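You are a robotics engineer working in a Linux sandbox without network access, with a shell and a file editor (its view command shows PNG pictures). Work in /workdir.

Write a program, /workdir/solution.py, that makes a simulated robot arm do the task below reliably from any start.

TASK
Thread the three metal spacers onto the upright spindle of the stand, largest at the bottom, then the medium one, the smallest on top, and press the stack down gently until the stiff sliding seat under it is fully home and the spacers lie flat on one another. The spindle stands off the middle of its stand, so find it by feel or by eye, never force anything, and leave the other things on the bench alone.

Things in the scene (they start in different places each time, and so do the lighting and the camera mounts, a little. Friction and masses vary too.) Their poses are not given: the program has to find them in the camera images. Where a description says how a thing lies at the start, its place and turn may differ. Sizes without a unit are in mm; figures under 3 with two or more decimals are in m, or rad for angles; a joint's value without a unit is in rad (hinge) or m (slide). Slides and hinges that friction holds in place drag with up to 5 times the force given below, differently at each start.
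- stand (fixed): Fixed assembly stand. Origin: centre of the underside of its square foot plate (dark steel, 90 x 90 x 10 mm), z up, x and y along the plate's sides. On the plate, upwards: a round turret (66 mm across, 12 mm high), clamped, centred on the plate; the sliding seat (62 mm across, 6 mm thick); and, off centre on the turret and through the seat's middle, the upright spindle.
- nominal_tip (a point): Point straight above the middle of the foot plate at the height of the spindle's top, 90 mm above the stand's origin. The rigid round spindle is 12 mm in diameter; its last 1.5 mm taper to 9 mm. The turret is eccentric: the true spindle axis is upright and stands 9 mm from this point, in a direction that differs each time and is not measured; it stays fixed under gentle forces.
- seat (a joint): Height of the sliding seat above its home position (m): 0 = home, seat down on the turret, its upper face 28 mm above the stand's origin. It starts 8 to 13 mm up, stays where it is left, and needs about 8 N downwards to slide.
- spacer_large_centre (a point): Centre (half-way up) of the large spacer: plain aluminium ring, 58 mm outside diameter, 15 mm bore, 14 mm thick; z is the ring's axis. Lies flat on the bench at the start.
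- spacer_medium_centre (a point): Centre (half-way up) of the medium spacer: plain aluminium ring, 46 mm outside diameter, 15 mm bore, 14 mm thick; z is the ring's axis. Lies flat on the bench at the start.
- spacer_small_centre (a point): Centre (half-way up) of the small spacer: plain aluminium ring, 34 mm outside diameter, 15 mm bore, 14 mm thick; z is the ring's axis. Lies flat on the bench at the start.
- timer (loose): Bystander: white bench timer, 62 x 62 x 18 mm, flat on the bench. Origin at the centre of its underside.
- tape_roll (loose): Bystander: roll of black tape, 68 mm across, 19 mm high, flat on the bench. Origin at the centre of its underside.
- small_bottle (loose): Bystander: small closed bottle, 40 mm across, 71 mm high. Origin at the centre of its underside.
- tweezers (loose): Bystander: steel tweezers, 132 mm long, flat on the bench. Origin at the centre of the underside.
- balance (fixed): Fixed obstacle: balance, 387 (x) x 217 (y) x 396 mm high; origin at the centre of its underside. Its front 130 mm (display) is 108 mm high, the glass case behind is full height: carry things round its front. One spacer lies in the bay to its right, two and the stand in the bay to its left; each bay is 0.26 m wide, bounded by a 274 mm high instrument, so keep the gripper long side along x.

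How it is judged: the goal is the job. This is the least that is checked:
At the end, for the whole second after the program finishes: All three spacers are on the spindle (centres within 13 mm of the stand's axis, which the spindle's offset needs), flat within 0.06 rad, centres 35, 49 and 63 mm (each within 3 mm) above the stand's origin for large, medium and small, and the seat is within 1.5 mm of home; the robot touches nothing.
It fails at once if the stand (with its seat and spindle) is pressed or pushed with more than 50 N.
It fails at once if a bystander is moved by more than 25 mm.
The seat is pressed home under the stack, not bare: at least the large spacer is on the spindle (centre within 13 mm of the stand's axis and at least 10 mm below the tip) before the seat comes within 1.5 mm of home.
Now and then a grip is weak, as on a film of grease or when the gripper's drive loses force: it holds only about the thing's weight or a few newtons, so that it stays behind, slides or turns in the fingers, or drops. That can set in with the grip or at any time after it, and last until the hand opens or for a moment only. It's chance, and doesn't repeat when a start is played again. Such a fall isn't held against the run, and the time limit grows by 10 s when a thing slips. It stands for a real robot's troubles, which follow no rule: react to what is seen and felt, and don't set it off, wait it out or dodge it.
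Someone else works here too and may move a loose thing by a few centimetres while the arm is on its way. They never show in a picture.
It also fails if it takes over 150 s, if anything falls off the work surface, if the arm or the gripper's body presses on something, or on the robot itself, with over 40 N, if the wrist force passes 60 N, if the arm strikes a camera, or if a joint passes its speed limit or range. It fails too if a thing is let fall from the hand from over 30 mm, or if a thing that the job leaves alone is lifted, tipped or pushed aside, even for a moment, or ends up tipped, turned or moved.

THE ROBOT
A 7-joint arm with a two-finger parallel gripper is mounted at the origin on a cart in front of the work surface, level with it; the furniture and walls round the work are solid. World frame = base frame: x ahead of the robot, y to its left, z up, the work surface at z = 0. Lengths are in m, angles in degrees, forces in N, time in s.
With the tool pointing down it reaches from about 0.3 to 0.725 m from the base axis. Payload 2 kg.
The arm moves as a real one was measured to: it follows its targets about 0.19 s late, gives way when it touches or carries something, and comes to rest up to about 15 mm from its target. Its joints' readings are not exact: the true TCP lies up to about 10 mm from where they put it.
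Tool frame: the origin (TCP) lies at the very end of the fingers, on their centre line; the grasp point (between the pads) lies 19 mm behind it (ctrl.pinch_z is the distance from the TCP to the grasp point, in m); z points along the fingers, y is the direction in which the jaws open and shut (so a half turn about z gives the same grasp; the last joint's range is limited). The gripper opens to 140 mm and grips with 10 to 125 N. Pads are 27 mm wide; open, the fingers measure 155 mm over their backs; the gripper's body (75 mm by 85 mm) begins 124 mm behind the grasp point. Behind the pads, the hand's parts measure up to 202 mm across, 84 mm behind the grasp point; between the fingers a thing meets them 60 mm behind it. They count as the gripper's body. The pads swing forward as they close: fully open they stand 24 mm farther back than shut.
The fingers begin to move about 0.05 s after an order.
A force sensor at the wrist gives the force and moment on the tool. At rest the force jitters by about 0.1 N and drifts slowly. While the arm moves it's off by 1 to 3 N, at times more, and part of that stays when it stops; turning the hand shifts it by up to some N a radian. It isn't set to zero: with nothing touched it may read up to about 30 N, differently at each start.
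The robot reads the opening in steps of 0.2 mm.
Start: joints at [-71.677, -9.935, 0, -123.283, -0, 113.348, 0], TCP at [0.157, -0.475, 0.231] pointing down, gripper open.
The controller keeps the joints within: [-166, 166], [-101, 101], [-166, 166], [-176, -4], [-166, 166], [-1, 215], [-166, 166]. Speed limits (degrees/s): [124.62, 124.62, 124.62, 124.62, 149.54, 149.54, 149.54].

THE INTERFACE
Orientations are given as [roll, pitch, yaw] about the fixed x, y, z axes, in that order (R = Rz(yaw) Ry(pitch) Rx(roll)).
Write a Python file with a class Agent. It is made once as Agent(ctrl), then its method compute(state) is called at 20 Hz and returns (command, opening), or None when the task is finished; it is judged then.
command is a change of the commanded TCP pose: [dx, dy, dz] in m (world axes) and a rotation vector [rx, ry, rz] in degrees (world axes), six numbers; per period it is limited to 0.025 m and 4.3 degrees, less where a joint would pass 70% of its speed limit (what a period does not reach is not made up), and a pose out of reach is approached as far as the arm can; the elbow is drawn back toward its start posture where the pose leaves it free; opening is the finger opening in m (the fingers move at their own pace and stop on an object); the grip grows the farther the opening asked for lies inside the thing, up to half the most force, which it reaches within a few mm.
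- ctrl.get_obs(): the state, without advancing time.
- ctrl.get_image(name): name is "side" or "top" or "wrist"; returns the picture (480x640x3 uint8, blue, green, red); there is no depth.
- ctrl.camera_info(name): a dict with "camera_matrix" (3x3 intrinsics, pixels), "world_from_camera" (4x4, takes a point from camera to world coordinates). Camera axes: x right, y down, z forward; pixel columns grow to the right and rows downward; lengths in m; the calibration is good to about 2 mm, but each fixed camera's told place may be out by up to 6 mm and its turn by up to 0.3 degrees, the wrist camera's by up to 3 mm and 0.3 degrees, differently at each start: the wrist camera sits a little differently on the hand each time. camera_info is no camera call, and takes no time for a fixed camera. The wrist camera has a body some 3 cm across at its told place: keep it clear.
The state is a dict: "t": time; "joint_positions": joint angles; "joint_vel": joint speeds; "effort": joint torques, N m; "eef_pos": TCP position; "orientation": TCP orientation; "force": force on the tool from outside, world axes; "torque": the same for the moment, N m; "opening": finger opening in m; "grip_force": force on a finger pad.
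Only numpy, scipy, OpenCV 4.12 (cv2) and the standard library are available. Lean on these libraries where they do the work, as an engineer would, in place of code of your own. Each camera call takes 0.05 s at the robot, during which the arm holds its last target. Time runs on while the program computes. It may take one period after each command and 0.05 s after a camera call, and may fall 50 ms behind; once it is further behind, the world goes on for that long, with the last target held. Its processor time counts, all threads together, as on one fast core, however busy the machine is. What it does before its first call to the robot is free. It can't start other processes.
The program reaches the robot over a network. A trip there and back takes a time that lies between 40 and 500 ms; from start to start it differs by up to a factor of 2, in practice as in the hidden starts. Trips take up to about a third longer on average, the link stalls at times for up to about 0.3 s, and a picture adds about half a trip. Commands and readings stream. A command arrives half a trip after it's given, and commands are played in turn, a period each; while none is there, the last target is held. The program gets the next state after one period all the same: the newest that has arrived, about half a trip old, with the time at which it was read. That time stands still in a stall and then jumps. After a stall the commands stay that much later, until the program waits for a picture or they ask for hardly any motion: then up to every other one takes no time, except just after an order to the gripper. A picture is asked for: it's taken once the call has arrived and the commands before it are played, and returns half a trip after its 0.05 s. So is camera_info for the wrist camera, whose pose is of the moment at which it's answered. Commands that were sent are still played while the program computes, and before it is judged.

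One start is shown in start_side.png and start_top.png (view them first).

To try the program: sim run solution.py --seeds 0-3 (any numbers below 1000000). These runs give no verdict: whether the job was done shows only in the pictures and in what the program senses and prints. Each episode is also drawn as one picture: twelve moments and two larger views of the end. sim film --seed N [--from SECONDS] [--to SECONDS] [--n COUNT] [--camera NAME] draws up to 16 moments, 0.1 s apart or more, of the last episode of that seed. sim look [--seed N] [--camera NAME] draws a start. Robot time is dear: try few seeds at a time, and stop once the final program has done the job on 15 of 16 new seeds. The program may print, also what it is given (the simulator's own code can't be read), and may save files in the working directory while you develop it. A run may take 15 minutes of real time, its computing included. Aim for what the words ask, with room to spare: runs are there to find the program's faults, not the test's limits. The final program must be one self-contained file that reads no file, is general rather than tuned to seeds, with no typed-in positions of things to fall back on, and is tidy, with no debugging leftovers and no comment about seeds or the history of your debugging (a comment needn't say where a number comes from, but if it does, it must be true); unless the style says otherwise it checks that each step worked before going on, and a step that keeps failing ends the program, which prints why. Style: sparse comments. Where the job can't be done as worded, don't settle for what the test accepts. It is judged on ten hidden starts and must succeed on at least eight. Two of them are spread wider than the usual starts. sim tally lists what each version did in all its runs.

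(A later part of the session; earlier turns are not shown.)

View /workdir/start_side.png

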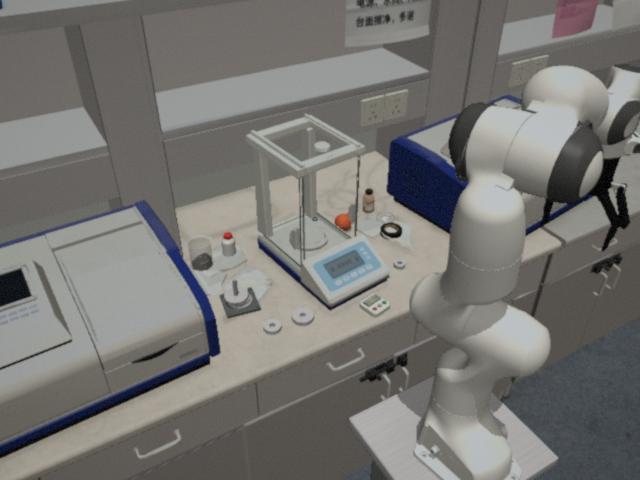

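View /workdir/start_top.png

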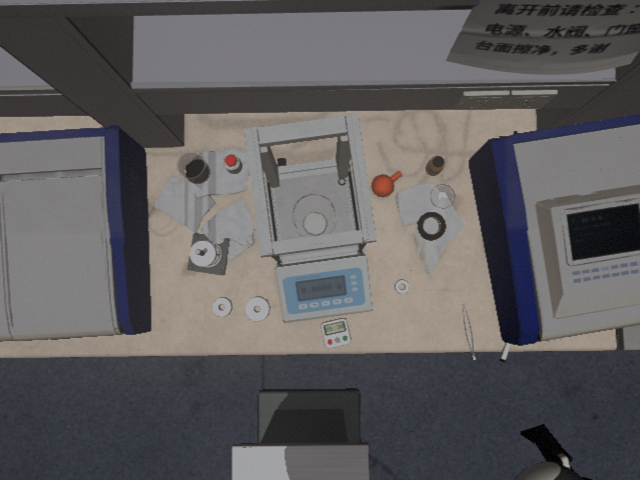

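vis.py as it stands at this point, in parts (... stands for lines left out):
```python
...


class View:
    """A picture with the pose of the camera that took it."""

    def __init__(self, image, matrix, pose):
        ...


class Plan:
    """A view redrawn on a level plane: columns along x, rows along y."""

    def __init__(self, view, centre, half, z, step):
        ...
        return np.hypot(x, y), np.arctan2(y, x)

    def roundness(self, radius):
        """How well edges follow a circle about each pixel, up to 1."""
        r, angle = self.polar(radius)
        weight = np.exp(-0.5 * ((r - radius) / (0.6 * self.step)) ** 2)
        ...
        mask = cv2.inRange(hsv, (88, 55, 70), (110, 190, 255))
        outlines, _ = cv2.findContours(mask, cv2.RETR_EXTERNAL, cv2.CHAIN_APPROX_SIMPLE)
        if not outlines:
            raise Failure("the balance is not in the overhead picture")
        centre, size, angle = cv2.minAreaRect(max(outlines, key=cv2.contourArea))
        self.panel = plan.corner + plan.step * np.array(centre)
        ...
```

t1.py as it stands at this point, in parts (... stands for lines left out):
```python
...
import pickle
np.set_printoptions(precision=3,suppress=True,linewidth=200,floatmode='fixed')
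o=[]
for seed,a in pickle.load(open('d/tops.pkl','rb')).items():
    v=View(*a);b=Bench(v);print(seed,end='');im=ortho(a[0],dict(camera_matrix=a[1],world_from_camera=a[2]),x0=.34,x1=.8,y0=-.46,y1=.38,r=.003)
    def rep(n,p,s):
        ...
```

```bash
cd /workdir; cat > solution.py <<'E'
"""Thread three spacers onto the spindle and press the stack home.

A hand pose is [x, y, z, yaw, lean]; lean is a turn about the jaws' axis, in degrees.
"""
from collections import deque

import cv2
import numpy as np
from scipy.interpolate import interp1d
from scipy.ndimage import map_coordinates, uniform_filter1d
from scipy.optimize import least_squares
from scipy.spatial.transform import Rotation
from scipy.stats import siegelslopes

cv2.setNumThreads(1)

SPACERS = {"large": 0.029, "medium": 0.023, "small": 0.017}
THICK, BORE = 0.014, 0.0075
SEAT_RADIUS, SEAT_HOME, SEAT_START = 0.031, 0.028, 0.0385
TIP_HEIGHT, TAPER, SPINDLE_RADIUS = 0.090, 0.0015, 0.006
TAPE_RADIUS, BOTTLE_RADIUS, BOTTLE_HEIGHT = 0.034, 0.020, 0.071
BALANCE_LENGTH, BALANCE_HALF_WIDTH, BALANCE_HEIGHT = 0.387, 0.1085, 0.396
DISPLAY_LENGTH, DISPLAY_HEIGHT, PANEL_SETBACK, PANEL_HEIGHT = 0.130, 0.108, 0.062, 0.06
INSTRUMENT_HEIGHT = 0.274

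PERIOD = 0.05
LAG = 16  # periods from a command to its effect in the state
REACH = 0.76
TRAVEL_HEIGHT = 0.135
JAW_GAP = 0.010
TOUCH_FORCE, PRESS_LIMIT = 2.5, 44.0
ATTEMPTS = 4

# Modified Denavit-Hartenberg rows: a, d, alpha.
LINKS = [(0, 0.333, 0), (0, 0, -90), (0, 0.316, 90), (0.0825, 0, 90),
         (-0.0825, 0.384, -90), (0, 0, 90), (0.088, 0, 90)]
FLANGE, TOOL = 0.107, 0.351
JOINT_SPEED = np.radians([124.62] * 4 + [149.54] * 3)
JOINT_STIFFNESS = np.diag([40.0, 30, 50, 25, 35, 25, 10])
FLANGE_STIFFNESS = np.diag([400.0, 400, 400, 15, 15, 15])
DITHER_TORQUE = np.array([1.0, 1.05, 1.0, 1.05, -0.75, -0.6, 0.3])

YAWS = np.arange(-170.0, 171, 10)
LEANS = np.arange(-12.0, 13, 4)
UP = np.array([0.0, 0.0, 1.0])


class Failure(Exception):
    """The job cannot go on."""


class Retry(Exception):
    """A step did not work and may be tried again."""


class Dropped(Retry):
    """The spacer has left the fingers."""


def norm(v):
    return np.linalg.norm(v, axis=-1)


def apart(a, b):
    return norm(a[..., :2] - b[..., :2])


def attitude(pose):
    angles = np.stack([np.full(pose.shape[:-1], 180.0), pose[..., 4], pose[..., 3]], -1)
    return Rotation.from_euler("xyz", angles, degrees=True)


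def pad_setback(opening):
    """How far behind the TCP the fingertips stand."""
    return 0.1 * (0.9988 - np.sqrt(1 - (opening / 0.2 - 0.049) ** 2))


# ---------------------------------------------------------------- kinematics

def link_frames(q):
    frame, frames = np.eye(4), []
    for i, (a, d, alpha) in enumerate(LINKS):
        c, s = np.cos(np.radians(alpha)), np.sin(np.radians(alpha))
        turn = np.zeros(q.shape[:-1] + (4, 4)) + np.eye(4)
        turn[..., 0, 0] = turn[..., 1, 1] = np.cos(q[..., i])
        turn[..., 1, 0], turn[..., 0, 1] = np.sin(q[..., i]), -np.sin(q[..., i])
        frame = frame @ [[1, 0, 0, a], [0, c, -s, -d * s], [0, s, c, d * c], [0, 0, 0, 1]] @ turn
        frames.append(frame)
    return np.stack(frames, -3)


def tool_point(frames, length):
    return frames[..., 6, :3, 3] + length * frames[..., 6, :3, 2]


def jacobian(frames, length):
    axes = frames[..., :3, 2]
    levers = tool_point(frames, length)[..., None, :] - frames[..., :3, 3]
    return np.concatenate([np.cross(axes, levers), axes], -1).swapaxes(-1, -2)


def joints_for(poses):
    """Joint angles with the elbow upright, for an array of hand poses."""
    q = np.tile(np.radians([0.0, 10, 0, -115, 0, 125, 0]), (len(poses), 1))
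    q[:, 0] = np.arctan2(poses[:, 1], poses[:, 0])
    q[:, 6] = q[:, 0] - np.radians(poses[:, 3])
    goal, free = attitude(poses).as_matrix(), [0, 1, 3, 4, 5, 6]
    for _ in range(5):
        frames = link_frames(q)
        turn = 0.5 * np.cross(frames[:, 6, :3, :3], goal, axis=1).sum(2)
        error = np.hstack([poses[:, :3] - tool_point(frames, TOOL), turn])
        change = np.linalg.solve(jacobian(frames, TOOL)[..., free], error[..., None])
        q[:, free] += np.clip(change[..., 0], -0.4, 0.4)
    return q


# ---------------------------------------------------------------- vision

class View:
    """A picture with the pose of the camera that took it."""

    def __init__(self, image, matrix, pose):
        self.image, self.matrix = image.astype(np.float32), matrix
        self.rot, self.origin = pose[:3, :3], pose[:3, 3]

    def project(self, points):
        p = (points - self.origin) @ self.rot @ self.matrix.T
        return p[..., :2] / p[..., 2:]

    def at_height(self, points, z):
        rays = points - self.origin
        return self.origin + rays * (z - self.origin[2]) / rays[..., 2:]

    def edges_near(self, points, normals, span):
        """The best edge within span of each point along its normal, and whether there is one."""
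        step = 0.00025
        offsets = np.arange(-span - 2 * step, span + 2.5 * step, step)
        uv = self.project(points[:, None] + offsets[:, None] * normals[:, None])
        strips = cv2.remap(self.image, uv.astype(np.float32), None, cv2.INTER_LINEAR)
        slope = norm(np.gradient(cv2.GaussianBlur(strips, (7, 1), 1.2), axis=1))
        before, here, after = slope[:, :-2], slope[:, 1:-1], slope[:, 2:]
        peaks = (here >= before) & (here > after) & (here > 2.0)
        merit = peaks * np.sqrt(here) * np.exp(-0.5 * (offsets[1:-1] / span) ** 2)
        i = np.arange(len(points)), merit.argmax(1)
        fraction = 0.5 * (after[i] - before[i]) / np.maximum(2 * here[i] - before[i] - after[i], 1e-6)
        on_finger = strips.max(2).min(1) < 18
        return points + (offsets[i[1] + 1] + step * fraction)[:, None] * normals, peaks[i] & ~on_finger

    def fit(self, centre, rims, height_doubt, tilt_doubt=0.01):
        """Fit coaxial rims (radius, depth below the face, side in view: 1 near, -1 far, 0 all).

        Returns the face's centre, its normal and the share of the rims that lies on edges.
        """
        toward = (self.origin - centre) / (self.origin - centre)[2]
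        rows = []
        for radius, depth, side in rims:
            for angle in np.linspace(0, 2 * np.pi, int(30 + 3000 * radius), endpoint=False):
                c, s = np.cos(angle), np.sin(angle)
                if not side or side * depth * (c * toward[0] + s * toward[1]) > 0.002:
                    rows.append((c, s, 0, radius, depth))
        spokes, radii, depths = np.hsplit(np.array(rows), [3, 4])

        def unpack(x):
            turn = cv2.Rodrigues(np.radians([x[3], x[4], 0]))[0]
            return centre + x[:3] / 1000, turn[:, 2], turn

        def misfit(x, edges):
            face, normal, _ = unpack(x)
            middles, rays = face - depths * normal - self.origin, edges - self.origin
            hits = rays * ((middles @ normal) / (rays @ normal))[:, None]
            return norm(hits - middles) - radii[:, 0]

        def residuals(x, edges, found, scale):
            r = misfit(x, edges)[found] / scale
            priors = x[2:] / [1000 * height_doubt, tilt_doubt, tilt_doubt]
            return np.append(0.5 * np.sign(r) * np.sqrt(np.log1p(r * r)), priors)

        x = np.zeros(5)
        for span, scale in ((0.002, 0.0005), (0.00125, 0.0003), (0.00075, 0.0002)):
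            face, normal, turn = unpack(x)
            outward = spokes @ turn.T
            edges, found = self.edges_near(face - depths * normal + radii * outward, outward, span)
            x = least_squares(residuals, x, args=(edges, found, scale), ftol=1e-4, max_nfev=15).x
        return *unpack(x)[:2], np.mean(found & (abs(misfit(x, edges)) < 0.0004))


class Plan:
    """A view redrawn on a level plane: columns along x, rows along y."""

    def __init__(self, view, centre, half, step):
        self.step, self.z = step, centre[2]
        self.corner = np.subtract(centre[:2], half)
        size = np.round(2 * np.broadcast_to(half, 2) / step).astype(int) + 1
        plane = np.column_stack([[step, 0, 0], [0, step, 0], np.append(self.corner, self.z) - view.origin])
        self.image = cv2.warpPerspective(
            view.image, view.matrix @ view.rot.T @ plane, tuple(size),
            flags=cv2.INTER_LINEAR | cv2.WARP_INVERSE_MAP, borderMode=cv2.BORDER_REPLICATE)
        self.xy = self.corner + step * np.dstack(np.meshgrid(*map(np.arange, size)))
        smooth = cv2.GaussianBlur(self.image, (0, 0), 0.7)
        gx, gy = (cv2.Sobel(smooth, -1, *order, scale=1 / 8) for order in ((1, 0), (0, 1)))
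        xx, yy, xy = (cv2.transform(a, np.ones((1, 3)) / 3) for a in (gx * gx, gy * gy, gx * gy))
        strength = xx + yy + 2.5 ** 2
        self.edges = (xx - yy) / strength, 2 * xy / strength

    @classmethod
    def of_bench(cls, top, z, step=0.0015):
        return cls(top, (0.54, 0, z), (REACH - 0.54, 0.54), step)

    def polar(self, radius):
        n = int(radius / self.step) + 3
        x, y = np.meshgrid(*[np.arange(-n, n + 1) * self.step] * 2)
        return np.hypot(x, y), np.arctan2(y, x)

    def roundness(self, radius):
        """How well edges follow a circle about each pixel, up to 1."""
        r, angle = self.polar(radius)
        weight = np.exp(-0.5 * ((r - radius) / (0.6 * self.step)) ** 2)
        weight /= weight.sum()
        return sum(cv2.filter2D(e, -1, weight * f(2 * angle), borderType=cv2.BORDER_CONSTANT)
                   for e, f in zip(self.edges, (np.cos, np.sin)))

    def band(self, values, inner, outer):
        r, _ = self.polar(outer)
        weight = (r >= inner) & (r <= outer)
        return cv2.filter2D(values.astype(np.float32), -1, weight / weight.sum())

    def best(self, score):
        i = np.unravel_index(np.argmax(score), score.shape)
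        return np.append(self.xy[i], self.z), score[i]

    def spacer_score(self, radius):
        busy = self.band(np.hypot(*self.edges), BORE + 0.004, radius - 0.004)
        return 0.7 * self.roundness(radius) + 0.3 * self.roundness(BORE) - 0.2 * busy

    def seat_score(self):
        blue = self.image[..., 0]
        dark = blue < 0.75 * np.median(blue)
        plate = np.minimum(self.band(dark, SEAT_RADIUS + 0.003, 0.055), 0.3)
        clear_bore = np.maximum(self.roundness(BORE) - 0.5, 0)
        return self.roundness(SEAT_RADIUS) + plate - clear_bore - 0.3 * self.band(dark, 0.012, 0.028)

    def blobs(self, mask):
        """Centre, area and turn of each patch of a mask, the largest first."""
        outlines, _ = cv2.findContours(mask.astype(np.uint8), cv2.RETR_EXTERNAL, cv2.CHAIN_APPROX_SIMPLE)
        for outline in sorted(outlines, key=cv2.contourArea, reverse=True):
            centre, _, turn = cv2.minAreaRect(outline)
            yield (self.corner + self.step * np.array(centre), cv2.contourArea(outline) * self.step ** 2,
                   np.radians((turn + 45) % 90 - 45))


def face_rim(radius):
    """Facets and the broken edge make a face look slightly smaller than it is."""
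    return 0.992 * radius - 0.0001, 0, 0


def spacer_rims(radius):
    return [face_rim(radius), (BORE + 0.0002, 0, 0), (0.992 * radius, THICK - 0.0004, 1), (BORE, THICK - 0.0004, -1)]


def find_spacer(view, radius, near, half, tilt_doubt=0.01, heights=(0, 0.012)):
    """Centre and normal of a spacer's upper face in a wrist view, or None."""
    fits = []
    for dz in heights:
        plan = Plan(view, view.at_height(near, near[2] + dz), half + radius, 0.001)
        guess, _ = plan.best(plan.spacer_score(radius) * (apart(plan.xy, near) < half))
        fits.append(view.fit(guess, spacer_rims(radius), 0.006, tilt_doubt))
    centre, normal, support = max(fits, key=lambda fit: fit[2])
    return (centre, normal) if support > 0.4 else None


def find_face(view, radius, near, half):
    """Centre of the upper face of the seat or of a threaded spacer, or None."""
    plan = Plan(view, near, half + radius + 0.005, 0.001)
    guess, _ = plan.best(plan.roundness(radius) * (apart(plan.xy, near) < half))
    centre, _, support = view.fit(guess, [face_rim(radius)], 0.006)
    return centre if support > 0.5 else None


def find_tip(view, near):
    """Where the line of sight to the spindle's tip crosses the height of near, or None."""
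    plan = Plan(view, near - TAPER * UP, 0.014, 0.0005)
    guess, _ = plan.best(plan.roundness(SPINDLE_RADIUS) * (apart(plan.xy, near) < 0.006))
    centre, _, support = view.fit(guess, [(SPINDLE_RADIUS, 0, 0)], 1e-5)
    return centre + TAPER * UP if support > 0.5 else None


# ---------------------------------------------------------------- the bench

class Bench:
    """Where things stand, and how the hand fits between them."""

    def __init__(self, top, camera_place):
        self.camera_place = camera_place
        self.shift = np.zeros(3)  # from the overhead camera's coordinates to the arm's
        self.find_balance(top)
        self.find_walls(top)
        self.find_stand(top)
        self.find_bottles(top)
        self.spacers = {}
        self.find_spacers(top, SPACERS)

    def find_balance(self, top):
        plan = Plan.of_bench(top, PANEL_HEIGHT, 0.003)
        blue, green, red = cv2.split(cv2.blur(plan.image, (3, 3)) + 1)
        tint = np.log(blue / red)
        bright = green > 0.7 * np.median(green)
        panel = bright & (tint > np.percentile(tint[bright], 30) + 0.4)
        centre, area, turn = next(plan.blobs(panel), (None, 0, 0))
        if area < 0.003:
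            raise Failure("the balance is not in the overhead picture")
        self.axes = np.array([[np.cos(turn), np.sin(turn)], [-np.sin(turn), np.cos(turn)]])
        self.front = centre - PANEL_SETBACK * self.axes[0]

    def from_balance(self, points):
        """Distances behind the balance's front and to the left of its centre line."""
        return np.moveaxis((points[..., :2] - self.shift[:2] - self.front) @ self.axes.T, -1, 0)

    def find_walls(self, top):
        plan = Plan.of_bench(top, 0, 0.003)
        along, across = self.from_balance(plan.xy)
        rise = np.gradient(cv2.GaussianBlur(np.log(plan.image[..., 2] + 20), (0, 0), 1.5), axis=0)
        self.walls = []
        for side in (1, -1):
            fall = -side * rise * (side * across > BALANCE_HALF_WIDTH + 0.24)
            columns = np.flatnonzero(along.mean(0) > 0)
            x, y = plan.xy[fall.argmax(0)[columns], columns].T
            self.walls.append((side, *siegelslopes(y, x)))

    def from_walls(self, points):
        x, y = np.moveaxis(points[..., :2] - self.shift[:2], -1, 0)
        return np.minimum(*(side * (slope * x + offset - y) for side, slope, offset in self.walls))

    def open_ground(self, xy, margin):
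        along, across = self.from_balance(xy)
        beside = np.maximum(-along, abs(across) - BALANCE_HALF_WIDTH)
        return (np.minimum(beside, self.from_walls(xy)) > margin) & (norm(xy) < REACH)

    def find_stand(self, top):
        plan = Plan.of_bench(top, SEAT_START)
        left_bay = self.open_ground(plan.xy, 0.025) & (self.from_balance(plan.xy)[1] > 0)
        self.stand, score = plan.best(plan.seat_score() * left_bay)
        if score < 0.5:
            raise Failure("the stand is not in the overhead picture")

    def find_bottles(self, top):
        plan = Plan.of_bench(top, BOTTLE_HEIGHT, 0.003)
        red_caps = plan.image[..., 2] > 2.5 * plan.image[..., 1] + 20
        self.bottles = [centre for centre, area, _ in plan.blobs(red_caps) if area > 1.5e-4]

    def find_spacers(self, top, names):
        plan = Plan.of_bench(top, THICK)
        xy = plan.xy + self.shift[:2]
        free = self.open_ground(xy, 0) & (apart(xy, self.stand) > 0.03)
        tape = cv2.dilate(np.maximum(plan.roundness(TAPE_RADIUS) - 0.3, 0), np.ones((3, 3)))
        clutter = np.hypot(*plan.edges) > 0.75
        for name in names:
            centre, score = plan.best((plan.spacer_score(SPACERS[name]) - tape) * free)
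            if score < 0.25:
                raise Failure(f"the {name} spacer is not in the overhead picture")
            self.spacers[name] = centre + self.shift
            free &= apart(plan.xy, centre) > SPACERS[name]
            clutter &= apart(plan.xy, centre) > SPACERS[name] + 0.012
        self.clutter = plan, cv2.GaussianBlur(clutter.astype(np.float32), (0, 0), 0.006 / plan.step)

    def register(self, stand):
        """Shift everything so that the stand is where the wrist camera saw it."""
        change = (stand - self.stand) * [1, 1, 0]
        for place in (self.shift, self.stand, *self.spacers.values()):
            place += change

    def spheres(self, q, opening):
        """The hand, camera and wrist as spheres, the four at the fingertips first."""
        jaw = opening / 2
        finger = [(x, jaw + 0.004, z, 0.005) for z in (-0.005, -0.025) for x in (-0.009, 0.009)]
        finger += [(0, jaw + 0.008, -0.05, 0.014), (0, jaw + 0.014, -0.075, 0.017),
                   (0, jaw + 0.018, -0.1, 0.018), (0, 0.05, -0.13, 0.025)]
        hand = [(x, side * y, z, r) for x, y, z, r in finger for side in (1, -1)]
        hand += [(0, 0, z, 0.047) for z in (-0.17, -0.21, -0.25, -0.29)]
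        hand += [(0.04, 0.06, -0.266, 0.024), (0.06, 0.04, -0.266, 0.024), (*self.camera_place, 0.025)]
        parts = [(6, x, y, z + TOOL, 1, r) for x, y, z, r in hand]
        parts += [(5, 0, 0, 0, 1, 0.06), (5, 0.088, 0, 0, 1, 0.05),
                  (4, 0, 0.04, 0, 1, 0.055), (4, 0, 0.085, 0, 1, 0.055)]
        parts = np.array(parts)
        frames = link_frames(q)[:, parts[:, 0].astype(int), :3]
        return np.einsum("nsij,sj->nsi", frames, parts[:, 1:5]), parts[:, 5]

    def fixed_gaps(self, centres, radii):
        """Clearance to the balance's display, to its case and to the instruments."""
        along, across = self.from_balance(centres)
        beside, z = abs(across) - BALANCE_HALF_WIDTH, centres[..., 2]
        return np.array([
            gap(radii, -along, beside, z - DISPLAY_HEIGHT),
            gap(radii, DISPLAY_LENGTH - along, along - BALANCE_LENGTH, beside, z - BALANCE_HEIGHT),
            gap(radii, self.from_walls(centres), z - INSTRUMENT_HEIGHT)])

    def crowding(self, point, name, at_stand):
        """The cost of each lean (rows) and yaw (columns) for holding a spacer at a point."""
        poses = np.array([[*point, yaw, lean] for lean in LEANS for yaw in YAWS])
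        q = joints_for(poses)
        centres, radii = self.spheres(q, 2 * (SPACERS[name] + JAW_GAP))
        cost = 2 * (np.maximum(1 - self.fixed_gaps(centres, radii) / 0.03, 0) ** 2).sum(0)
        posts = [(place + self.shift[:2], BOTTLE_RADIUS + 0.005, BOTTLE_HEIGHT) for place in self.bottles]
        if not at_stand:
            posts += [(place, SPACERS[other], THICK) for other, place in self.spacers.items() if other != name]
            posts += [(self.stand, 0.06, 0.005), (self.stand, 0.04, 0.04), (self.stand, 0.025, TIP_HEIGHT)]
            plan, clutter = self.clutter
            cells = (centres[:, :4, :2] - self.shift[:2] - plan.corner) / plan.step
            cost += map_coordinates(clutter, [cells[..., 1], cells[..., 0]], order=1).max(1)
        for place, radius, height in posts:
            clear = gap(radii, apart(centres, place) - radius, centres[..., 2] - height)
            cost += np.maximum(1 - clear / 0.012, 0) ** 2
        cost += 0.2 * np.cos(np.radians(poses[:, 3])) ** 2 + 0.01 * abs(poses[:, 4])
        cost += 100 * ((abs(q[:, 6]) > np.radians(155)) | (q[:, 3] > np.radians(-50)))
        return cost.reshape(len(LEANS), len(YAWS))

    def carry_costs(self, name):
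        """Costs by lean, yaw at the spacer and yaw at the stand: one lean for both keeps it level."""
        pick = self.crowding(self.spacers[name] - THICK * UP, name, False)
        height = SEAT_HOME + THICK * list(SPACERS).index(name)
        place = self.crowding(np.append(self.stand[:2], height), name, True)
        return pick[:, :, None] + place[:, None, :] + 0.0006 * abs(YAWS[:, None] - YAWS)

    def choose_stand_attitude(self):
        costs = [self.carry_costs(name).min(1) for name in SPACERS]
        self.stand_yaw = np.argmin(sum(cost.min(0) for cost in costs))
        return YAWS[self.stand_yaw], LEANS[costs[0][:, self.stand_yaw].argmin()]

    def choose_grasp(self, name):
        cost = self.carry_costs(name)[..., self.stand_yaw]
        lean, yaw = np.unravel_index(cost.argmin(), cost.shape)
        return YAWS[yaw], LEANS[lean]

    def route(self, start, goal, opening):
        """Waypoints between two raised poses, round the balance's front where needed."""
        def in_front(pose):
            across = np.clip(self.from_balance(pose)[1], -0.19, 0.19)
            return np.append(self.front + self.shift[:2] + [-0.025, across] @ self.axes, pose[2:])

        def clearance(route):
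            return self.fixed_gaps(*self.spheres(joints_for(densify([start, *route])), opening))[1].min()

        first, second = in_front(start), in_front(goal)
        turn = (goal - start) * [0, 0, 0, 0.25, 0.25]
        routes = [[first + turn, second - turn, goal], [first, second, goal]]
        side = np.sign(self.from_balance(goal)[1])
        if side * self.from_balance(start)[1] > 0:
            aside = np.array([-0.03, 0.05 * side, 0, 0, 0])
            routes = [[goal], [start + aside, goal + aside, goal]] + routes
        enough = min(0.03, clearance([start]) - 0.002)
        return max(routes, key=lambda route: min(round(clearance(route), 3), enough))


def gap(radii, *beyond):
    """Least clearance of spheres to a solid, given how far they lie beyond each of its faces."""
    beyond = np.stack(beyond, -1)
    return (norm(np.maximum(beyond, 0)) + np.minimum(beyond.max(-1), 0) - radii).min(-1)


def densify(poses):
    return interp1d(range(len(poses)), poses, axis=0)(np.linspace(0, len(poses) - 1, 10 * len(poses) - 9))


# ---------------------------------------------------------------- the arm

class Arm:
    """Motions are generators that yield one command a period."""

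    def __init__(self, ctrl):
        self.ctrl = ctrl
        self.forces = deque(maxlen=4)
        self.force_zero = np.zeros(3)
        info = ctrl.camera_info("wrist")
        self.sense(ctrl.get_obs())
        self.camera_matrix = info["camera_matrix"]
        self.camera_mount = np.linalg.inv(self.frame()) @ info["world_from_camera"]
        self.target = np.append(self.pos, [self.state["orientation"][2], 0])
        self.sent = self.pos, self.rot
        self.targets = deque([self.target.copy()], maxlen=LAG + 4)
        self.trims = deque([np.zeros(6)], maxlen=LAG)
        self.opening = self.state["opening"]
        self.held_width = None
        self.precise = False
        self.touching = False
        self.load = np.zeros(3)
        self.ticks = 0

    def sense(self, state):
        self.state, self.pos = state, np.array(state["eef_pos"])
        self.rot = Rotation.from_euler("xyz", state["orientation"], degrees=True)
        self.forces.append(state["force"])
        self.force = np.mean(self.forces, 0) - self.force_zero

    def tare(self):
        self.force_zero, self.force = np.mean(self.forces, 0), np.zeros(3)

    def frame(self):
        return np.block([[self.rot.as_matrix(), self.pos[:, None]], [np.zeros(3), 1]])

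    def error(self, pose):
        return np.append(pose[:3] - self.pos, (attitude(pose) * self.rot.inv()).as_rotvec())

    def trim(self):
        """Integrate the error that lag does not explain, less the correction still on its way."""
        trim = self.trims[-1]
        self.targets.append(self.target.copy())
        if self.precise:
            errors = np.array([self.error(self.targets[i]) for i in (0, len(self.targets) // 2, -1)])
            error = np.clip(0, errors.min(0), errors.max(0))
            error[2] *= not self.touching
            change = 0.15 * (error - (trim - self.trims[0])) * (error != 0)
            trim = trim + np.clip(change, *np.outer([-1, 1], [0.0006] * 3 + [0.003] * 3))
        self.trims.append(trim)
        return trim

    def step(self):
        if self.held_width and self.state["opening"] < self.held_width - 0.004:
            self.held_width = None
            raise Dropped("it slipped out of the fingers")
        self.ticks += 1
        frames = link_frames(np.radians(self.state["joint_positions"]))
        tool, flange = jacobian(frames, TOOL), jacobian(frames, FLANGE)
        # A 5 Hz dither keeps the joints from sticking during fine moves.
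        torque = tool[:3].T @ self.load + self.precise * (-1) ** (self.ticks // 2) * DITHER_TORQUE
        stiffness = JOINT_STIFFNESS + flange.T @ FLANGE_STIFFNESS @ flange
        offset = self.trim() + tool @ np.linalg.solve(stiffness, torque)
        pos, rot = self.target[:3] + offset[:3], Rotation.from_rotvec(offset[3:]) * attitude(self.target)
        command = np.append(pos - self.sent[0], (rot * self.sent[1].inv()).as_rotvec(degrees=True))
        self.sent = pos, rot
        yield command, self.opening

    def wait(self, seconds, until=lambda: False):
        for _ in range(round(seconds / PERIOD)):
            if until():
                return True
            yield from self.step()
        return until()

    def move(self, *waypoints, speed=0.35, precise=False):
        self.precise = precise
        path = densify([self.target, *waypoints])
        joint_time = (abs(np.diff(joints_for(path), axis=0)) / (0.5 * JOINT_SPEED)).max(1)
        times = np.append(0, np.cumsum(np.maximum(joint_time, norm(np.diff(path[:, :3], axis=0)) / speed) + 1e-6))
        blend = 1 if precise else 4
        ticks = np.arange(-blend, times[-1] / PERIOD + blend + 1) * PERIOD
        poses = interp1d(times, path, axis=0)(np.clip(ticks, 0, times[-1]))
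        for pose in uniform_filter1d(poses, 2 * blend + 1, axis=0, mode="nearest")[1:]:
            self.target = pose
            yield from self.step()

    def pose_at(self, point):
        return np.append(point, self.target[3:])

    def raised(self, z):
        return self.pose_at(np.append(self.target[:2], z))

    def settle(self, tolerance, seconds=4.0):
        self.precise, self.touching = True, False
        misses = deque([np.inf], maxlen=5)

        def steady():
            misses.append(norm(self.error(self.target)[:3] * [1, 1, 0.4]))
            return max(misses) < tolerance
        return (yield from self.wait(seconds, steady))

    def give_way(self):
        side = self.force[:2]
        self.target[:2] += 0.00003 * (side - np.clip(side, -1.5, 1.5))

    def lower(self, z, speed, guided=False):
        """Go down to z or until something bears the hand; returns whether it does."""
        self.precise = self.touching = True
        waited = felt = 0
        while felt < 3 and waited < LAG + 10 and self.pos[2] > z + 0.003:
            self.target[2] = max(z, self.target[2] - speed * PERIOD)
            waited += self.target[2] == z
            if guided:
                self.give_way()
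            yield from self.step()
            felt = felt + 1 if self.force[2] > TOUCH_FORCE else 0
        return felt >= 3

    def look(self):
        self.precise = False
        moving = norm(self.error(self.target)[:3]) > 0.004
        yield from self.wait(0.5 if moving else PERIOD)
        image = self.ctrl.get_image("wrist")
        self.sense(self.ctrl.get_obs())
        self.targets.extend([self.target.copy()] * self.targets.maxlen)
        self.trims.extend([self.trims[-1]] * LAG)
        return View(image, self.camera_matrix, self.frame() @ self.camera_mount)


# ---------------------------------------------------------------- the job

class Agent:
    def __init__(self, ctrl):
        self.ctrl = ctrl
        self.arm = Arm(ctrl)
        self.job = self.run()

    def compute(self, state):
        self.arm.sense(state)
        try:
            return next(self.job, None)
        except (Failure, Retry) as reason:
            self.say(f"stopped: {reason}")
            return None

    def say(self, text):
        print(f"{self.arm.state['t']:5.1f} s  {text}")

    def overhead(self):
        info = self.ctrl.camera_info("top")
        return View(self.ctrl.get_image("top"), info["camera_matrix"], info["world_from_camera"])

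    def run(self):
        self.bench = Bench(self.overhead(), self.arm.camera_mount[:3, 3])
        yield from self.find_spindle()
        for name in SPACERS:
            yield from self.stack(name)
        yield from self.make_sure_home()

    def travel(self, goal):
        arm = self.arm
        start = arm.raised(max(arm.target[2], TRAVEL_HEIGHT))
        above = np.concatenate([goal[:2], [max(goal[2], TRAVEL_HEIGHT)], goal[3:]])
        yield from arm.move(start, *self.bench.route(start, above, arm.opening), goal)

    def find_spindle(self):
        arm, bench = self.arm, self.bench
        self.stand_yaw, lean = bench.choose_stand_attitude()
        arm.opening = 0.09
        for attempt in range(ATTEMPTS):
            yield from self.travel(np.array([*bench.stand[:2], 0.12 + 0.015 * attempt, self.stand_yaw, lean]))
            yield from arm.wait(0.4)
            view = yield from arm.look()
            seat = find_face(view, SEAT_RADIUS, bench.stand, 0.035)
            tip = None if seat is None else find_tip(view, seat + (TIP_HEIGHT - SEAT_START) * UP)
            if tip is not None and apart(tip, seat) < 0.003:
                self.tip = np.append((tip + seat)[:2] / 2, tip[2])
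                self.stack_top = seat[2]
                bench.register(self.tip)
                self.say(f"spindle tip at {self.tip.round(4)}")
                return
        raise Failure("the wrist camera does not find the spindle")

    def stack(self, name):
        for _ in range(ATTEMPTS):
            try:
                yield from self.approach(name)
                yield from self.grasp(name)
                yield from self.thread(name)
                if name == "small":
                    yield from self.press()
            except Retry as reason:
                self.say(f"{name} spacer: {reason}")
                if isinstance(reason, Dropped):
                    self.bench.spacers[name][:2] = self.arm.pos[:2]
            at_stand = apart(self.arm.target, self.tip) < 0.02
            yield from self.let_go(name, self.tip[2] + 0.025)
            if at_stand and (yield from self.inspect_stack(name)):
                del self.bench.spacers[name]
                self.say(f"{name} spacer is on the spindle")
                return
        raise Failure(f"the {name} spacer is not on the spindle after {ATTEMPTS} attempts")

    def approach(self, name):
        """End with the open fingers just above the spacer, which may have been moved."""
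        arm, bench, radius = self.arm, self.bench, SPACERS[name]
        arm.opening = 2 * (radius + JAW_GAP)
        planned, close = None, False
        for _ in range(6):
            place = bench.spacers[name]
            if planned is None or apart(place, planned) > 0.012:
                planned, grasp = place, bench.choose_grasp(name)
            hover = np.array([*place[:2], place[2] + 0.018 if close else TRAVEL_HEIGHT, *grasp])
            if apart(arm.target, hover) > 0.04 or norm(arm.target[3:] - grasp) > 1:
                yield from self.travel(hover)
            else:
                yield from arm.move(arm.pose_at([*place[:2], max(arm.target[2], hover[2])]), hover, speed=0.2)
            if close:
                yield from arm.settle(0.003)
            found = find_spacer((yield from arm.look()), radius, place, 0.06 if close else 0.1)
            if found is None:
                if not close:
                    yield from self.search_overhead()
                close = False
                continue
            bench.spacers[name] = found[0]
            if close and apart(found[0], place) < 0.005:
                return
            close = True
        raise Retry("the wrist camera does not find it at rest")

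    def search_overhead(self):
        arm = self.arm
        out_of_view = 0.34 * arm.target[:2] / norm(arm.target[:2])
        yield from self.travel(arm.pose_at([*out_of_view, TRAVEL_HEIGHT + 0.03]))
        yield from arm.wait(0.3)
        self.bench.find_spacers(self.overhead(), list(self.bench.spacers))

    def grasp(self, name):
        arm, place = self.arm, self.bench.spacers[name]
        arm.target[:2] = place[:2]
        yield from arm.settle(0.002)
        arm.tare()
        ground = place[2] - THICK - pad_setback(arm.opening)
        for depth in (0.010, 0.018):
            if (yield from arm.lower(ground - depth, 0.04)):
                break
        else:
            raise Retry("the fingers did not find the bench")
        if arm.pos[2] > ground + 0.010:
            raise Retry("the fingers came down on something")
        yield from self.close_on(name)

    def close_on(self, name):
        """Lift the fingertips clear of what they rest on and grip."""
        arm, width = self.arm, 2 * SPACERS[name]
        arm.target[2] = arm.pos[2] + 0.002 + pad_setback(arm.opening) - pad_setback(width)
        yield from arm.wait(0.3)
        while arm.opening > width - 0.012:
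            arm.opening -= 0.003
            yield from arm.step()
        if not (yield from arm.wait(1.5, lambda: arm.state["grip_force"] > 10
                                    and abs(arm.state["opening"] - width) < 0.003)):
            raise Retry("the fingers have no firm hold on it")
        arm.held_width = width

    def thread(self, name):
        arm = self.arm
        hover = self.tip + 0.012 * UP
        yield from self.travel(np.array([*hover + 0.008 * UP, self.stand_yaw, arm.target[4]]))
        for nudge in 0.003 * np.array([(0, 0), (0, 0), (0, 1), (0, -1), (1, 0), (-1, 0)]):
            yield from arm.settle(0.004)
            bore = yield from self.bore_in_hand(name)
            yield from arm.move(arm.pose_at(hover + [*nudge, 0] - bore), speed=0.05, precise=True)
            yield from arm.settle(0.0008)
            arm.tare()
            entered = self.tip[2] - bore[2] - 0.006
            blocked = yield from arm.lower(entered - 0.006, 0.025, guided=True)
            if not blocked or arm.pos[2] < entered:
                break
            self.say(f"{name} spacer met the spindle's tip")
            yield from arm.move(arm.raised(hover[2] - bore[2]), speed=0.06, precise=True)
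        else:
            yield from self.put_back(name)
            raise Retry("its bore does not find the spindle")
        yield from arm.lower(self.stack_top - bore[2] - 0.010, 0.04, guided=True)

    def bore_in_hand(self, name):
        """The way from the TCP to the lower mouth of the held spacer's bore."""
        arm = self.arm
        view = yield from arm.look()
        found = find_spacer(view, SPACERS[name], arm.pos + (THICK - 0.001) * UP, 0.015, 3.0, (0, -0.008))
        if found is None or found[1][2] < np.cos(np.radians(7)):
            yield from self.put_back(name)
            raise Retry("it sits askew in the fingers")
        face, normal = found
        return (attitude(arm.target) * arm.rot.inv()).apply(face - THICK * normal - arm.pos)

    def put_back(self, name):
        arm, place = self.arm, self.bench.spacers[name]
        yield from self.travel(np.array([*place + 0.02 * UP, *self.bench.choose_grasp(name)]))
        yield from arm.settle(0.004)
        arm.tare()
        yield from arm.lower(place[2] - THICK - 0.012, 0.04)

    def let_go(self, name, height):
        arm = self.arm
        arm.held_width = None
        if arm.touching:
            arm.target[2] = arm.pos[2]
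            yield from arm.wait(0.3)
        arm.opening = 2 * (SPACERS[name] + JAW_GAP)
        yield from arm.wait(0.4)
        arm.touching = False
        yield from arm.move(arm.raised(max(height, arm.target[2])), speed=0.12)

    def inspect_stack(self, name):
        """See whether the spacer lies on top of the stack, and measure how high the seat stands."""
        arm = self.arm
        arm.opening = 0.08
        view = yield from arm.look()
        face = find_face(view, SPACERS[name], np.append(self.tip[:2], self.stack_top + THICK), 0.008)
        if face is None or apart(face, self.tip) > 0.005:
            return False
        self.stack_top = face[2]
        self.seat_height = face[2] - self.tip[2] + TIP_HEIGHT - SEAT_HOME - THICK * (list(SPACERS).index(name) + 1)
        return True

    def press(self):
        """Raise the force until the seat has slid and stopped, or up to the limit."""
        arm = self.arm
        arm.held_width = None
        loads = deque([0.0], maxlen=LAG + 4)
        at_limit = 0
        for _ in range(round(12 / PERIOD)):
            coming = norm(arm.force) + loads[-1] - loads[0]
            loads.append(loads[-1] + min(10 * PERIOD, 0.2 * (PRESS_LIMIT - coming)))
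            arm.load = -loads[-1] * UP
            arm.give_way()
            yield from arm.step()
            at_limit += norm(arm.force) > PRESS_LIMIT - 1
            if at_limit > 15:
                break
        for load in np.linspace(loads[-1], 0, 25):
            arm.load = -load * UP
            arm.target[2] = min(arm.target[2], max(arm.target[2] - 0.001, arm.pos[2] - 0.003))
            yield from arm.step()
        self.stack_top = self.tip[2] - TIP_HEIGHT + SEAT_HOME + 2 * THICK

    def make_sure_home(self):
        self.say(f"seat {self.seat_height * 1000:.1f} mm")
        yield from self.arm.wait(0.2)
E
cat > dbg.py <<'E'

import pickle as _p, sys as _s
np.set_printoptions(precision=2,suppress=True,linewidth=200)
_fits=[];_views=[]
_f=View.fit;_vi=View.__init__
def _vinit(self,*a): _vi(self,*a); self.n=len(_views); _views.append(a)
View.__init__=_vinit
def _fit(self,c,rims,*a):
    r=_f(self,c,rims,*a);_fits.append((self.n,c,rims,a,r,_s._getframe(2).f_code.co_name,dict(_ag.arm.state)));return r
View.fit=_fit
_A=Agent
class Agent(_A):
    def __init__(s,c):
        global _ag
        _ag=s;s.log=[];_fits.clear();_views.clear();super().__init__(c)
    def save(s): _p.dump((s.log,_views,_fits),open('/workdir/d/r_%s.pkl'%s.tag,'wb'))
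    def compute(s,st):
        r=super().compute(st);a=s.arm
        if not s.log: s.tag='%05d'%(abs(_views[0][2][:3,3].sum())*1e6%1e5);print('TAG',s.tag)
        g=s.job;n=[]
        while g is not None and hasattr(g,'gi_code'): n.append(g.gi_code.co_name);g=g.gi_yieldfrom
        s.log.append((st,a.target.copy(),a.trims[-1],a.force.copy(),a.load.copy(),'/'.join(n[1:-1])))
        if r is None or len(s.log)%100==0: s.save()
        return r
E
cat > go.sh <<'E'
cat solution.py dbg.py > dev.py; sim run dev.py --seeds $1 | tee last.txt | grep -v 'TAG\|drawn'
awk '/^seed [0-9]+:/{s=$2;sub(":","",s)} /TAG/{system("mv d/r_"$2".pkl d/s"s".pkl")}' last.txt; cat last.txt >> all.txt; grep drawn last.txt | tail -1
E
cat > an.py <<'E'
import sys,pickle
from solution import *
from kin import plot
np.set_printoptions(precision=1,suppress=True,linewidth=200)
log,views,fits=pickle.load(open('d/s%s.pkl'%sys.argv[1],'rb'))
t0,t1=(float(sys.argv[2]),float(sys.argv[3])) if len(sys.argv)>2 else (0,999)
log=[l for l in log if t0<=l[0]['t']<=t1];last=None
for l in log:
    if l[5]!=last: print('%.1f %s;'%(l[0]['t'],l[5].replace('stack/','')),end=' ');last=l[5]
print();tiles={}
for n,c,rims,a,r,who,st in fits:
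    if not t0<=st['t']<=t1: continue
    v=View(*views[n]);print(n,'%.1f'%st['t'],who,'R%.1f'%(rims[0][0]*1e3),c*1e3,'->',r[0]*1e3,np.degrees(r[1][:2]),'%.2f'%r[2],'tcp',st['eef_pos']*1e3)
    if n not in tiles:
        o=v.project(r[0])-90;tiles[n]=(cv2.warpAffine(views[n][0],np.c_[np.eye(2)*2,-2*o],(360,360),flags=cv2.INTER_CUBIC),o);cv2.putText(tiles[n][0],'%d %s'%(n,who),(4,16),0,.55,(0,255,255))
    im,o=tiles[n];e1=np.cross([0,1,0],r[1]);e2=np.cross(r[1],e1)
    for R,d,s in rims:
        if not s:
            for q in np.arange(0,6.28,.3): cv2.circle(im,tuple(np.round((v.project(r[0]+R*(np.cos(q)*e1+np.sin(q)*e2))-o)*2).astype(int)),1,(0,0,255),-1)
T=[x[0] for x in tiles.values()];T+=[np.zeros((360,360,3),np.uint8)]*(-len(T)%5)
if T: cv2.imwrite('m1.png',np.vstack([np.hstack(T[i:i+5]) for i in range(0,len(T),5)]))
g=lambda k:np.array([l[0][k] for l in log]);G=lambda k:np.array([l[k] for l in log])
E=(g('eef_pos')-G(1)[:,:3])*1e3;R=(Rotation.from_euler('xyz',g('orientation'),degrees=True)*attitude(G(1)).inv()).as_rotvec(degrees=True)
plot(g('t'),[np.c_[G(1)[:,2],g('eef_pos')[:,2]]*1e3,E[:,:2].clip(-6,6),R.clip(-2,2),G(2)[:,:3]*1e3,G(3),np.c_[g('opening')*1e3,g('grip_force')]],'m0.png',['z','xy err','rot err','trim','force','open/grip'])
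E
cat > t1.py <<'E'
from solution import *
from ortho import ortho
import pickle,time
np.set_printoptions(precision=0,suppress=True,linewidth=200)
o=[];_b=Plan.best;sc=[]
def best(p,s):
    c,q=_b(p,s);sc.append('%.2f/%.2f'%(q,_b(p,s*(apart(p.xy,c)>.02))[1]));return c,q
Plan.best=best
for seed,a in pickle.load(open('d/tops.pkl','rb')).items():
    sc.clear();t=time.process_time()
    try: b=Bench(View(*a),np.array([-.0763,-.0093,-.2224]))
    except Failure as e: print(seed,e,sc);continue
    y,l=b.choose_stand_attitude();print(seed,'%.1fs'%(time.process_time()-t),*sc,np.array([w[1]*.55+w[2] for w in b.walls]+[*b.front])*1e3,'| %d'%y,end='')
    im=ortho(a[0],dict(camera_matrix=a[1],world_from_camera=a[2]),x0=.34,x1=.8,y0=-.46,y1=.38,r=.003)
    for k,(n,c) in enumerate([*b.spacers.items(),('X',b.stand)]):
        cv2.putText(im,n[0],(int((.38-c[1])/.003)+6,int((.8-c[0])/.003)),0,.45,(0,0,255))
        if n!='X':
            g=b.choose_grasp(n);cl=b.fixed_gaps(*b.spheres(joints_for(np.array([[*c[:2],0,*g],[*b.stand[:2],.028+.014*k,y,g[1]]])),2*SPACERS[n]+.02)).min(0)
            print(' (%d %d)'%g,cl*1e3,end='')
    cv2.putText(im,str(seed),(130,20),0,.5,(0,0,255));print();o.append(im)
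cv2.imwrite('m0.png',np.vstack([np.hstack(o[i:i+6]) for i in range(0,60,6)]))
E
python3 t1.py
```

```text
100 the balance is not in the overhead picture []
101 0.4s 1.20/0.81 0.72/0.32 0.67/0.32 0.65/0.31 [ 356. -455.  443.  -70.] | 90 (-100 -8) [33. 59.] (40 0) [59. 41.] (50 0) [35. 50.]
102 0.4s 1.21/0.75 0.77/0.34 0.80/0.29 0.67/0.25 [ 356. -453.  442.  -68.] | 90 (90 0) [61. 43.] (70 0) [27. 48.] (90 0) [37. 56.]
103 0.4s 1.14/0.75 0.65/0.37 0.64/0.32 0.63/0.30 [ 358. -454.  443.  -66.] | 70 (80 0) [27. 29.] (70 0) [28. 35.] (90 0) [54. 42.]
104 0.4s 1.24/0.77 0.79/0.35 0.71/0.31 0.67/0.25 [ 358. -454.  444.  -66.] | 90 (20 0) [65. 38.] (90 0) [55. 44.] (90 0) [72. 52.]
105 0.4s 1.19/0.76 0.63/0.43 0.69/0.29 0.64/0.27 [ 356. -455.  444.  -71.] | 70 (20 -4) [74. 39.] (90 0) [66. 29.] (90 0) [51. 34.]
106 0.4s 1.13/0.73 0.77/0.37 0.49/0.30 0.69/0.31 [ 358. -453.  445.  -65.] | -90 (-70 0) [75. 38.] (-60 0) [58. 38.] (100 -12) [27. 35.]
107 0.4s 1.07/0.74 0.59/0.35 0.64/0.27 0.57/0.26 [ 360. -453.  444.  -65.] | 90 (90 0) [34. 42.] (90 4) [32. 30.] (0 0) [45. 55.]
108 0.4s 1.16/0.76 0.78/0.38 0.83/0.30 0.78/0.25 [ 358. -454.  444.  -67.] | -90 (-90 0) [40. 44.] (-90 0) [67. 44.] (-100 0) [29. 44.]
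109 0.4s 1.06/0.78 0.73/0.37 0.79/0.27 0.77/0.29 [ 357. -455.  443.  -69.] | 80 (80 -4) [27. 41.] (70 0) [28. 30.] (90 0) [72. 40.]
110 0.4s 1.00/0.85 0.81/0.34 0.75/0.29 0.71/0.27 [ 358. -454.  443.  -66.] | -100 (-120 -8) [35. 26.] (-90 -8) [91. 26.] (80 -12) [16. 39.]
111 0.4s 1.10/0.73 0.80/0.40 0.78/0.32 0.68/0.32 [ 357. -454.  442.  -67.] | -90 (30 0) [29. 29.] (-10 0) [72. 29.] (-80 0) [37. 29.]
112 0.4s 1.23/0.73 0.78/0.38 0.76/0.26 0.64/0.31 [ 358. -454.  443.  -68.] | -90 (70 -8) [30. 68.] (-90 0) [66. 40.] (-80 0) [35. 40.]
113 0.4s 1.13/0.76 0.70/0.41 0.66/0.35 0.67/0.27 [ 355. -452.  442.  -70.] | 90 (90 0) [71. 60.] (80 0) [26. 60.] (90 0) [47. 60.]
114 0.4s 1.00/0.71 0.53/0.36 0.63/0.31 0.61/0.31 [ 357. -454.  443.  -68.] | -90 (-90 0) [34. 36.] (-90 0) [64. 36.] (-90 0) [82. 36.]
115 0.4s 1.23/0.76 0.60/0.42 0.57/0.34 0.55/0.32 [ 357. -454.  444.  -69.] | 70 (70 -4) [32. 40.] (90 0) [32. 30.] (90 0) [72. 35.]
116 0.4s 0.94/0.73 0.69/0.40 0.62/0.32 0.57/0.26 [ 355. -453.  442.  -67.] | -90 (-90 0) [36. 52.] (-80 -4) [28. 46.] (-80 0) [51. 52.]
117 0.4s 1.19/0.75 0.46/0.33 0.57/0.29 0.52/0.29 [ 355. -453.  442.  -66.] | 90 (70 -8) [35. 58.] (160 0) [31. 29.] (90 0) [41. 39.]
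118 0.4s 0.97/0.73 0.66/0.38 0.61/0.37 0.56/0.30 [ 356. -453.  442.  -68.] | -100 (-90 -4) [60. 27.] (80 -8) [32. 45.] (10 -4) [ 5. 27.]
119 0.4s 1.13/0.76 0.83/0.44 0.81/0.33 0.71/0.27 [ 357. -454.  444.  -67.] | -90 (-90 0) [78. 34.] (-130 0) [58. 34.] (-90 0) [63. 34.]
120 0.4s 0.97/0.76 0.64/0.35 0.59/0.29 0.63/0.29 [ 356. -453.  443.  -69.] | -90 (-90 0) [62. 46.] (-110 4) [35. 50.] (0 0) [74. 46.]
121 0.4s 1.13/0.74 0.76/0.39 0.81/0.29 0.68/0.26 [ 354. -455.  446.  -72.] | -100 (-110 -8) [53. 29.] (-90 -8) [65. 29.] (-90 -8) [57. 29.]
122 the balance is not in the overhead picture []
123 0.4s 1.02/0.77 0.64/0.39 0.78/0.34 0.72/0.31 [ 357. -454.  443.  -69.] | 70 (70 0) [40. 68.] (80 -12) [28. 28.] (80 0) [82. 68.]
124 0.4s 1.10/0.91 0.75/0.37 0.76/0.29 0.38/0.27 [ 357. -454.  444.  -66.] | -100 (-90 0) [35. 29.] (-90 0) [37. 29.] (-40 -4) [29. 48.]
125 0.4s 1.16/0.72 0.66/0.41 0.66/0.36 0.59/0.29 [ 355. -452.  442.  -66.] | -110 (-50 0) [27. 52.] (80 -12) [23. 30.] (-110 0) [35. 53.]
126 0.4s 1.12/0.76 0.59/0.35 0.65/0.34 0.49/0.31 [ 356. -453.  443.  -69.] | 90 (90 0) [40. 53.] (90 0) [95. 53.] (90 0) [28. 53.]
127 0.4s 1.02/0.71 0.62/0.41 0.58/0.35 0.57/0.51 [ 356. -452.  442.  -67.] | 90 (90 0) [57. 40.] (70 0) [32. 46.] (80 4) [24. 36.]
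128 0.4s 1.18/0.78 0.79/0.40 0.79/0.34 0.72/0.31 [ 357. -454.  443.  -69.] | -90 (-90 0) [81. 40.] (60 -4) [26. 58.] (-90 0) [30. 40.]
129 0.4s 1.01/0.76 0.61/0.38 0.68/0.35 0.51/0.33 [ 355. -454.  443.  -71.] | -90 (-90 0) [67. 35.] (-90 0) [31. 35.] (-30 8) [31. 45.]
130 0.4s 1.15/0.75 0.47/0.44 0.58/0.31 0.56/0.31 [ 356. -454.  444.  -70.] | 90 (20 0) [73. 65.] (60 -4) [31. 74.] (90 8) [25. 39.]
131 0.4s 1.20/0.76 0.60/0.43 0.55/0.37 0.59/0.33 [ 357. -454.  445.  -69.] | -110 (-90 0) [75. 28.] (-120 0) [29. 28.] (60 0) [28. 29.]
132 0.4s 1.12/0.90 0.65/0.43 0.76/0.43 0.57/0.31 [ 355. -454.  443.  -70.] | -100 (-100 -4) [36. 25.] (-90 -4) [49. 25.] (-110 -4) [83. 25.]
133 0.4s 0.98/0.73 0.60/0.48 0.74/0.42 0.58/0.28 [ 355. -455.  442.  -71.] | 90 (-70 -4) [27. 33.] (30 -4) [23. 40.] (90 0) [70. 34.]
134 0.4s 1.21/0.71 0.70/0.41 0.77/0.39 0.67/0.33 [ 356. -453.  442.  -66.] | 70 (90 0) [76. 33.] (100 0) [65. 39.] (90 0) [57. 46.]
135 0.4s 1.17/0.73 0.82/0.35 0.79/0.34 0.74/0.27 [ 356. -454.  444.  -68.] | -100 (-100 -8) [56. 29.] (70 -8) [32. 29.] (90 -8) [77. 29.]
136 0.4s 0.94/0.72 0.59/0.32 0.57/0.32 0.50/0.29 [ 356. -454.  443.  -67.] | -100 (70 -8) [25. 60.] (-90 0) [47. 31.] (-90 0) [39. 31.]
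137 0.4s 1.02/0.73 0.71/0.36 0.68/0.32 0.63/0.36 [ 357. -454.  444.  -69.] | -90 (-90 0) [56. 33.] (-90 0) [29. 33.] (-80 -4) [27. 52.]
138 the balance is not in the overhead picture []
139 0.4s 1.07/0.75 0.77/0.38 0.80/0.37 0.71/0.29 [ 356. -453.  442.  -67.] | -100 (-110 0) [27. 23.] (-20 -4) [65. 41.] (-90 0) [80. 24.]
140 0.4s 1.00/0.85 0.86/0.39 0.86/0.35 0.78/0.32 [ 356. -453.  442.  -66.] | -90 (-130 0) [80. 36.] (10 -4) [18. 54.] (60 0) [30. 36.]
141 0.4s 1.05/0.75 0.86/0.40 0.87/0.33 0.78/0.34 [ 358. -455.  443.  -69.] | -100 (-80 0) [29. 30.] (-40 0) [32. 30.] (-60 -8) [34. 64.]
142 0.4s 1.02/0.76 0.62/0.51 0.70/0.40 0.63/0.30 [ 358. -453.  443.  -66.] | -100 (-90 0) [41. 29.] (-90 0) [65. 29.] (-90 0) [76. 30.]
143 0.4s 1.10/0.74 0.65/0.40 0.62/0.33 0.57/0.34 [ 355. -452.  442.  -68.] | -90 (-90 0) [37. 27.] (-80 0) [24. 27.] (60 -4) [30. 38.]
144 0.4s 1.15/0.75 0.74/0.39 0.71/0.34 0.63/0.28 [ 355. -453.  442.  -69.] | -110 (-100 0) [33. 33.] (-90 0) [60. 33.] (-80 0) [28. 33.]
145 0.4s 0.97/0.73 0.74/0.41 0.73/0.34 0.72/0.27 [ 357. -455.  444.  -69.] | -100 (-100 0) [30. 33.] (-90 0) [84. 33.] (60 0) [30. 34.]
146 the balance is not in the overhead picture []
147 0.4s 1.16/0.75 0.77/0.37 0.76/0.41 0.71/0.31 [ 356. -454.  443.  -70.] | -90 (-170 0) [32. 46.] (-130 0) [51. 46.] (80 -12) [27. 32.]
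148 0.4s 1.17/0.76 0.78/0.38 0.82/0.37 0.73/0.30 [ 357. -454.  445.  -65.] | -100 (-90 -4) [32. 45.] (60 0) [35. 29.] (-170 0) [51. 29.]
149 0.4s 1.08/0.75 0.74/0.34 0.75/0.31 0.66/0.31 [ 357. -453.  442.  -66.] | -90 (-100 -4) [59. 33.] (-90 -4) [57. 33.] (-90 -4) [31. 33.]
150 0.4s 0.95/0.68 0.48/0.37 0.58/0.29 0.42/0.35 [ 357. -454.  443.  -67.] | -90 (-90 0) [81. 36.] (-90 0) [80. 36.] (-90 -8) [31. 47.]
151 the balance is not in the overhead picture []
152 0.4s 1.02/0.77 0.60/0.36 0.67/0.38 0.54/0.28 [ 356. -454.  442.  -70.] | -90 (-40 0) [53. 56.] (-90 0) [67. 56.] (-90 0) [41. 56.]
153 0.4s 1.00/0.73 0.51/0.36 0.55/0.32 0.48/0.29 [ 358. -453.  443.  -67.] | 90 (130 0) [81. 44.] (90 4) [33. 31.] (70 0) [28. 57.]
154 0.4s 1.15/0.78 0.88/0.33 0.87/0.27 0.68/0.31 [ 356. -456.  442.  -71.] | 90 (10 0) [73. 38.] (20 0) [51. 44.] (60 0) [32. 52.]
155 0.4s 1.18/0.69 0.45/0.42 0.59/0.33 0.53/0.32 [ 356. -453.  442.  -67.] | -100 (-60 -4) [30. 46.] (-20 0) [80. 33.] (80 -12) [30. 62.]
156 0.4s 1.03/0.76 0.73/0.44 0.68/0.29 0.65/0.32 [ 357. -455.  443.  -69.] | -100 (-90 0) [76. 26.] (80 -8) [26. 62.] (-90 0) [57. 26.]
157 0.4s 1.18/0.76 0.79/0.36 0.78/0.34 0.74/0.28 [ 356. -455.  443.  -70.] | -90 (80 -8) [30. 42.] (-160 0) [31. 48.] (-20 0) [74. 48.]
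158 the balance is not in the overhead picture []
159 0.4s 1.18/0.77 0.66/0.38 0.68/0.30 0.63/0.30 [ 358. -454.  443.  -66.] | -110 (90 -4) [42. 25.] (-100 -4) [48. 25.] (-90 -4) [79. 25.]
0 0.4s 1.00/0.77 0.77/0.38 0.72/0.32 0.68/0.25 [ 353. -463.  445.  -75.] | 70 (90 0) [60. 53.] (90 0) [66. 53.] (70 -8) [35. 26.]
1 0.4s 1.05/0.79 0.70/0.40 0.76/0.37 0.62/0.33 [ 361. -456.  450.  -68.] | -90 (-90 -4) [37. 31.] (-90 -4) [46. 31.] (-90 -4) [78. 31.]
2 0.4s 1.22/0.76 0.57/0.37 0.58/0.32 0.47/0.28 [ 365. -447.  441.  -62.] | -100 (-80 0) [30. 32.] (-90 0) [61. 32.] (-100 0) [32. 33.]
3 0.4s 1.18/0.75 0.86/0.37 0.82/0.34 0.76/0.30 [ 358. -457.  448.  -69.] | 90 (130 0) [56. 50.] (80 0) [34. 55.] (90 0) [71. 62.]
4 0.4s 1.01/0.69 0.53/0.43 0.57/0.28 0.48/0.27 [ 356. -459.  445.  -71.] | -90 (-100 4) [31. 48.] (-90 0) [89. 32.] (-90 0) [39. 32.]
5 0.4s 1.16/0.75 0.68/0.39 0.63/0.31 0.58/0.29 [ 357. -455.  444.  -69.] | 80 (90 0) [47. 29.] (90 0) [74. 35.] (-70 0) [23. 44.]
6 0.4s 1.09/0.73 0.59/0.36 0.60/0.28 0.57/0.29 [ 359. -452.  439.  -67.] | -90 (-80 -8) [34. 33.] (-40 -8) [25. 33.] (80 -8) [31. 33.]
7 0.4s 1.20/0.72 0.72/0.40 0.69/0.34 0.63/0.29 [ 358. -457.  446.  -70.] | 80 (90 0) [75. 27.] (70 -4) [29. 52.] (90 0) [35. 43.]
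8 0.4s 1.18/0.78 0.70/0.33 0.73/0.37 0.75/0.29 [ 356. -459.  444.  -72.] | 90 (90 0) [49. 37.] (90 0) [49. 37.] (90 0) [48. 37.]
9 0.4s 0.94/0.76 0.63/0.40 0.70/0.31 0.62/0.27 [ 360. -455.  452.  -67.] | -90 (-80 0) [35. 35.] (-90 0) [37. 35.] (-90 0) [51. 35.]
10 0.4s 1.10/0.76 0.82/0.38 0.79/0.35 0.67/0.30 [ 360. -452.  445.  -67.] | -110 (-90 0) [37. 24.] (-70 0) [30. 24.] (-90 0) [32. 25.]
11 0.4s 0.89/0.86 0.76/0.34 0.76/0.36 0.68/0.32 [ 357. -456.  437.  -70.] | -90 (-110 0) [77. 29.] (-100 0) [35. 29.] (0 0) [61. 29.]
```

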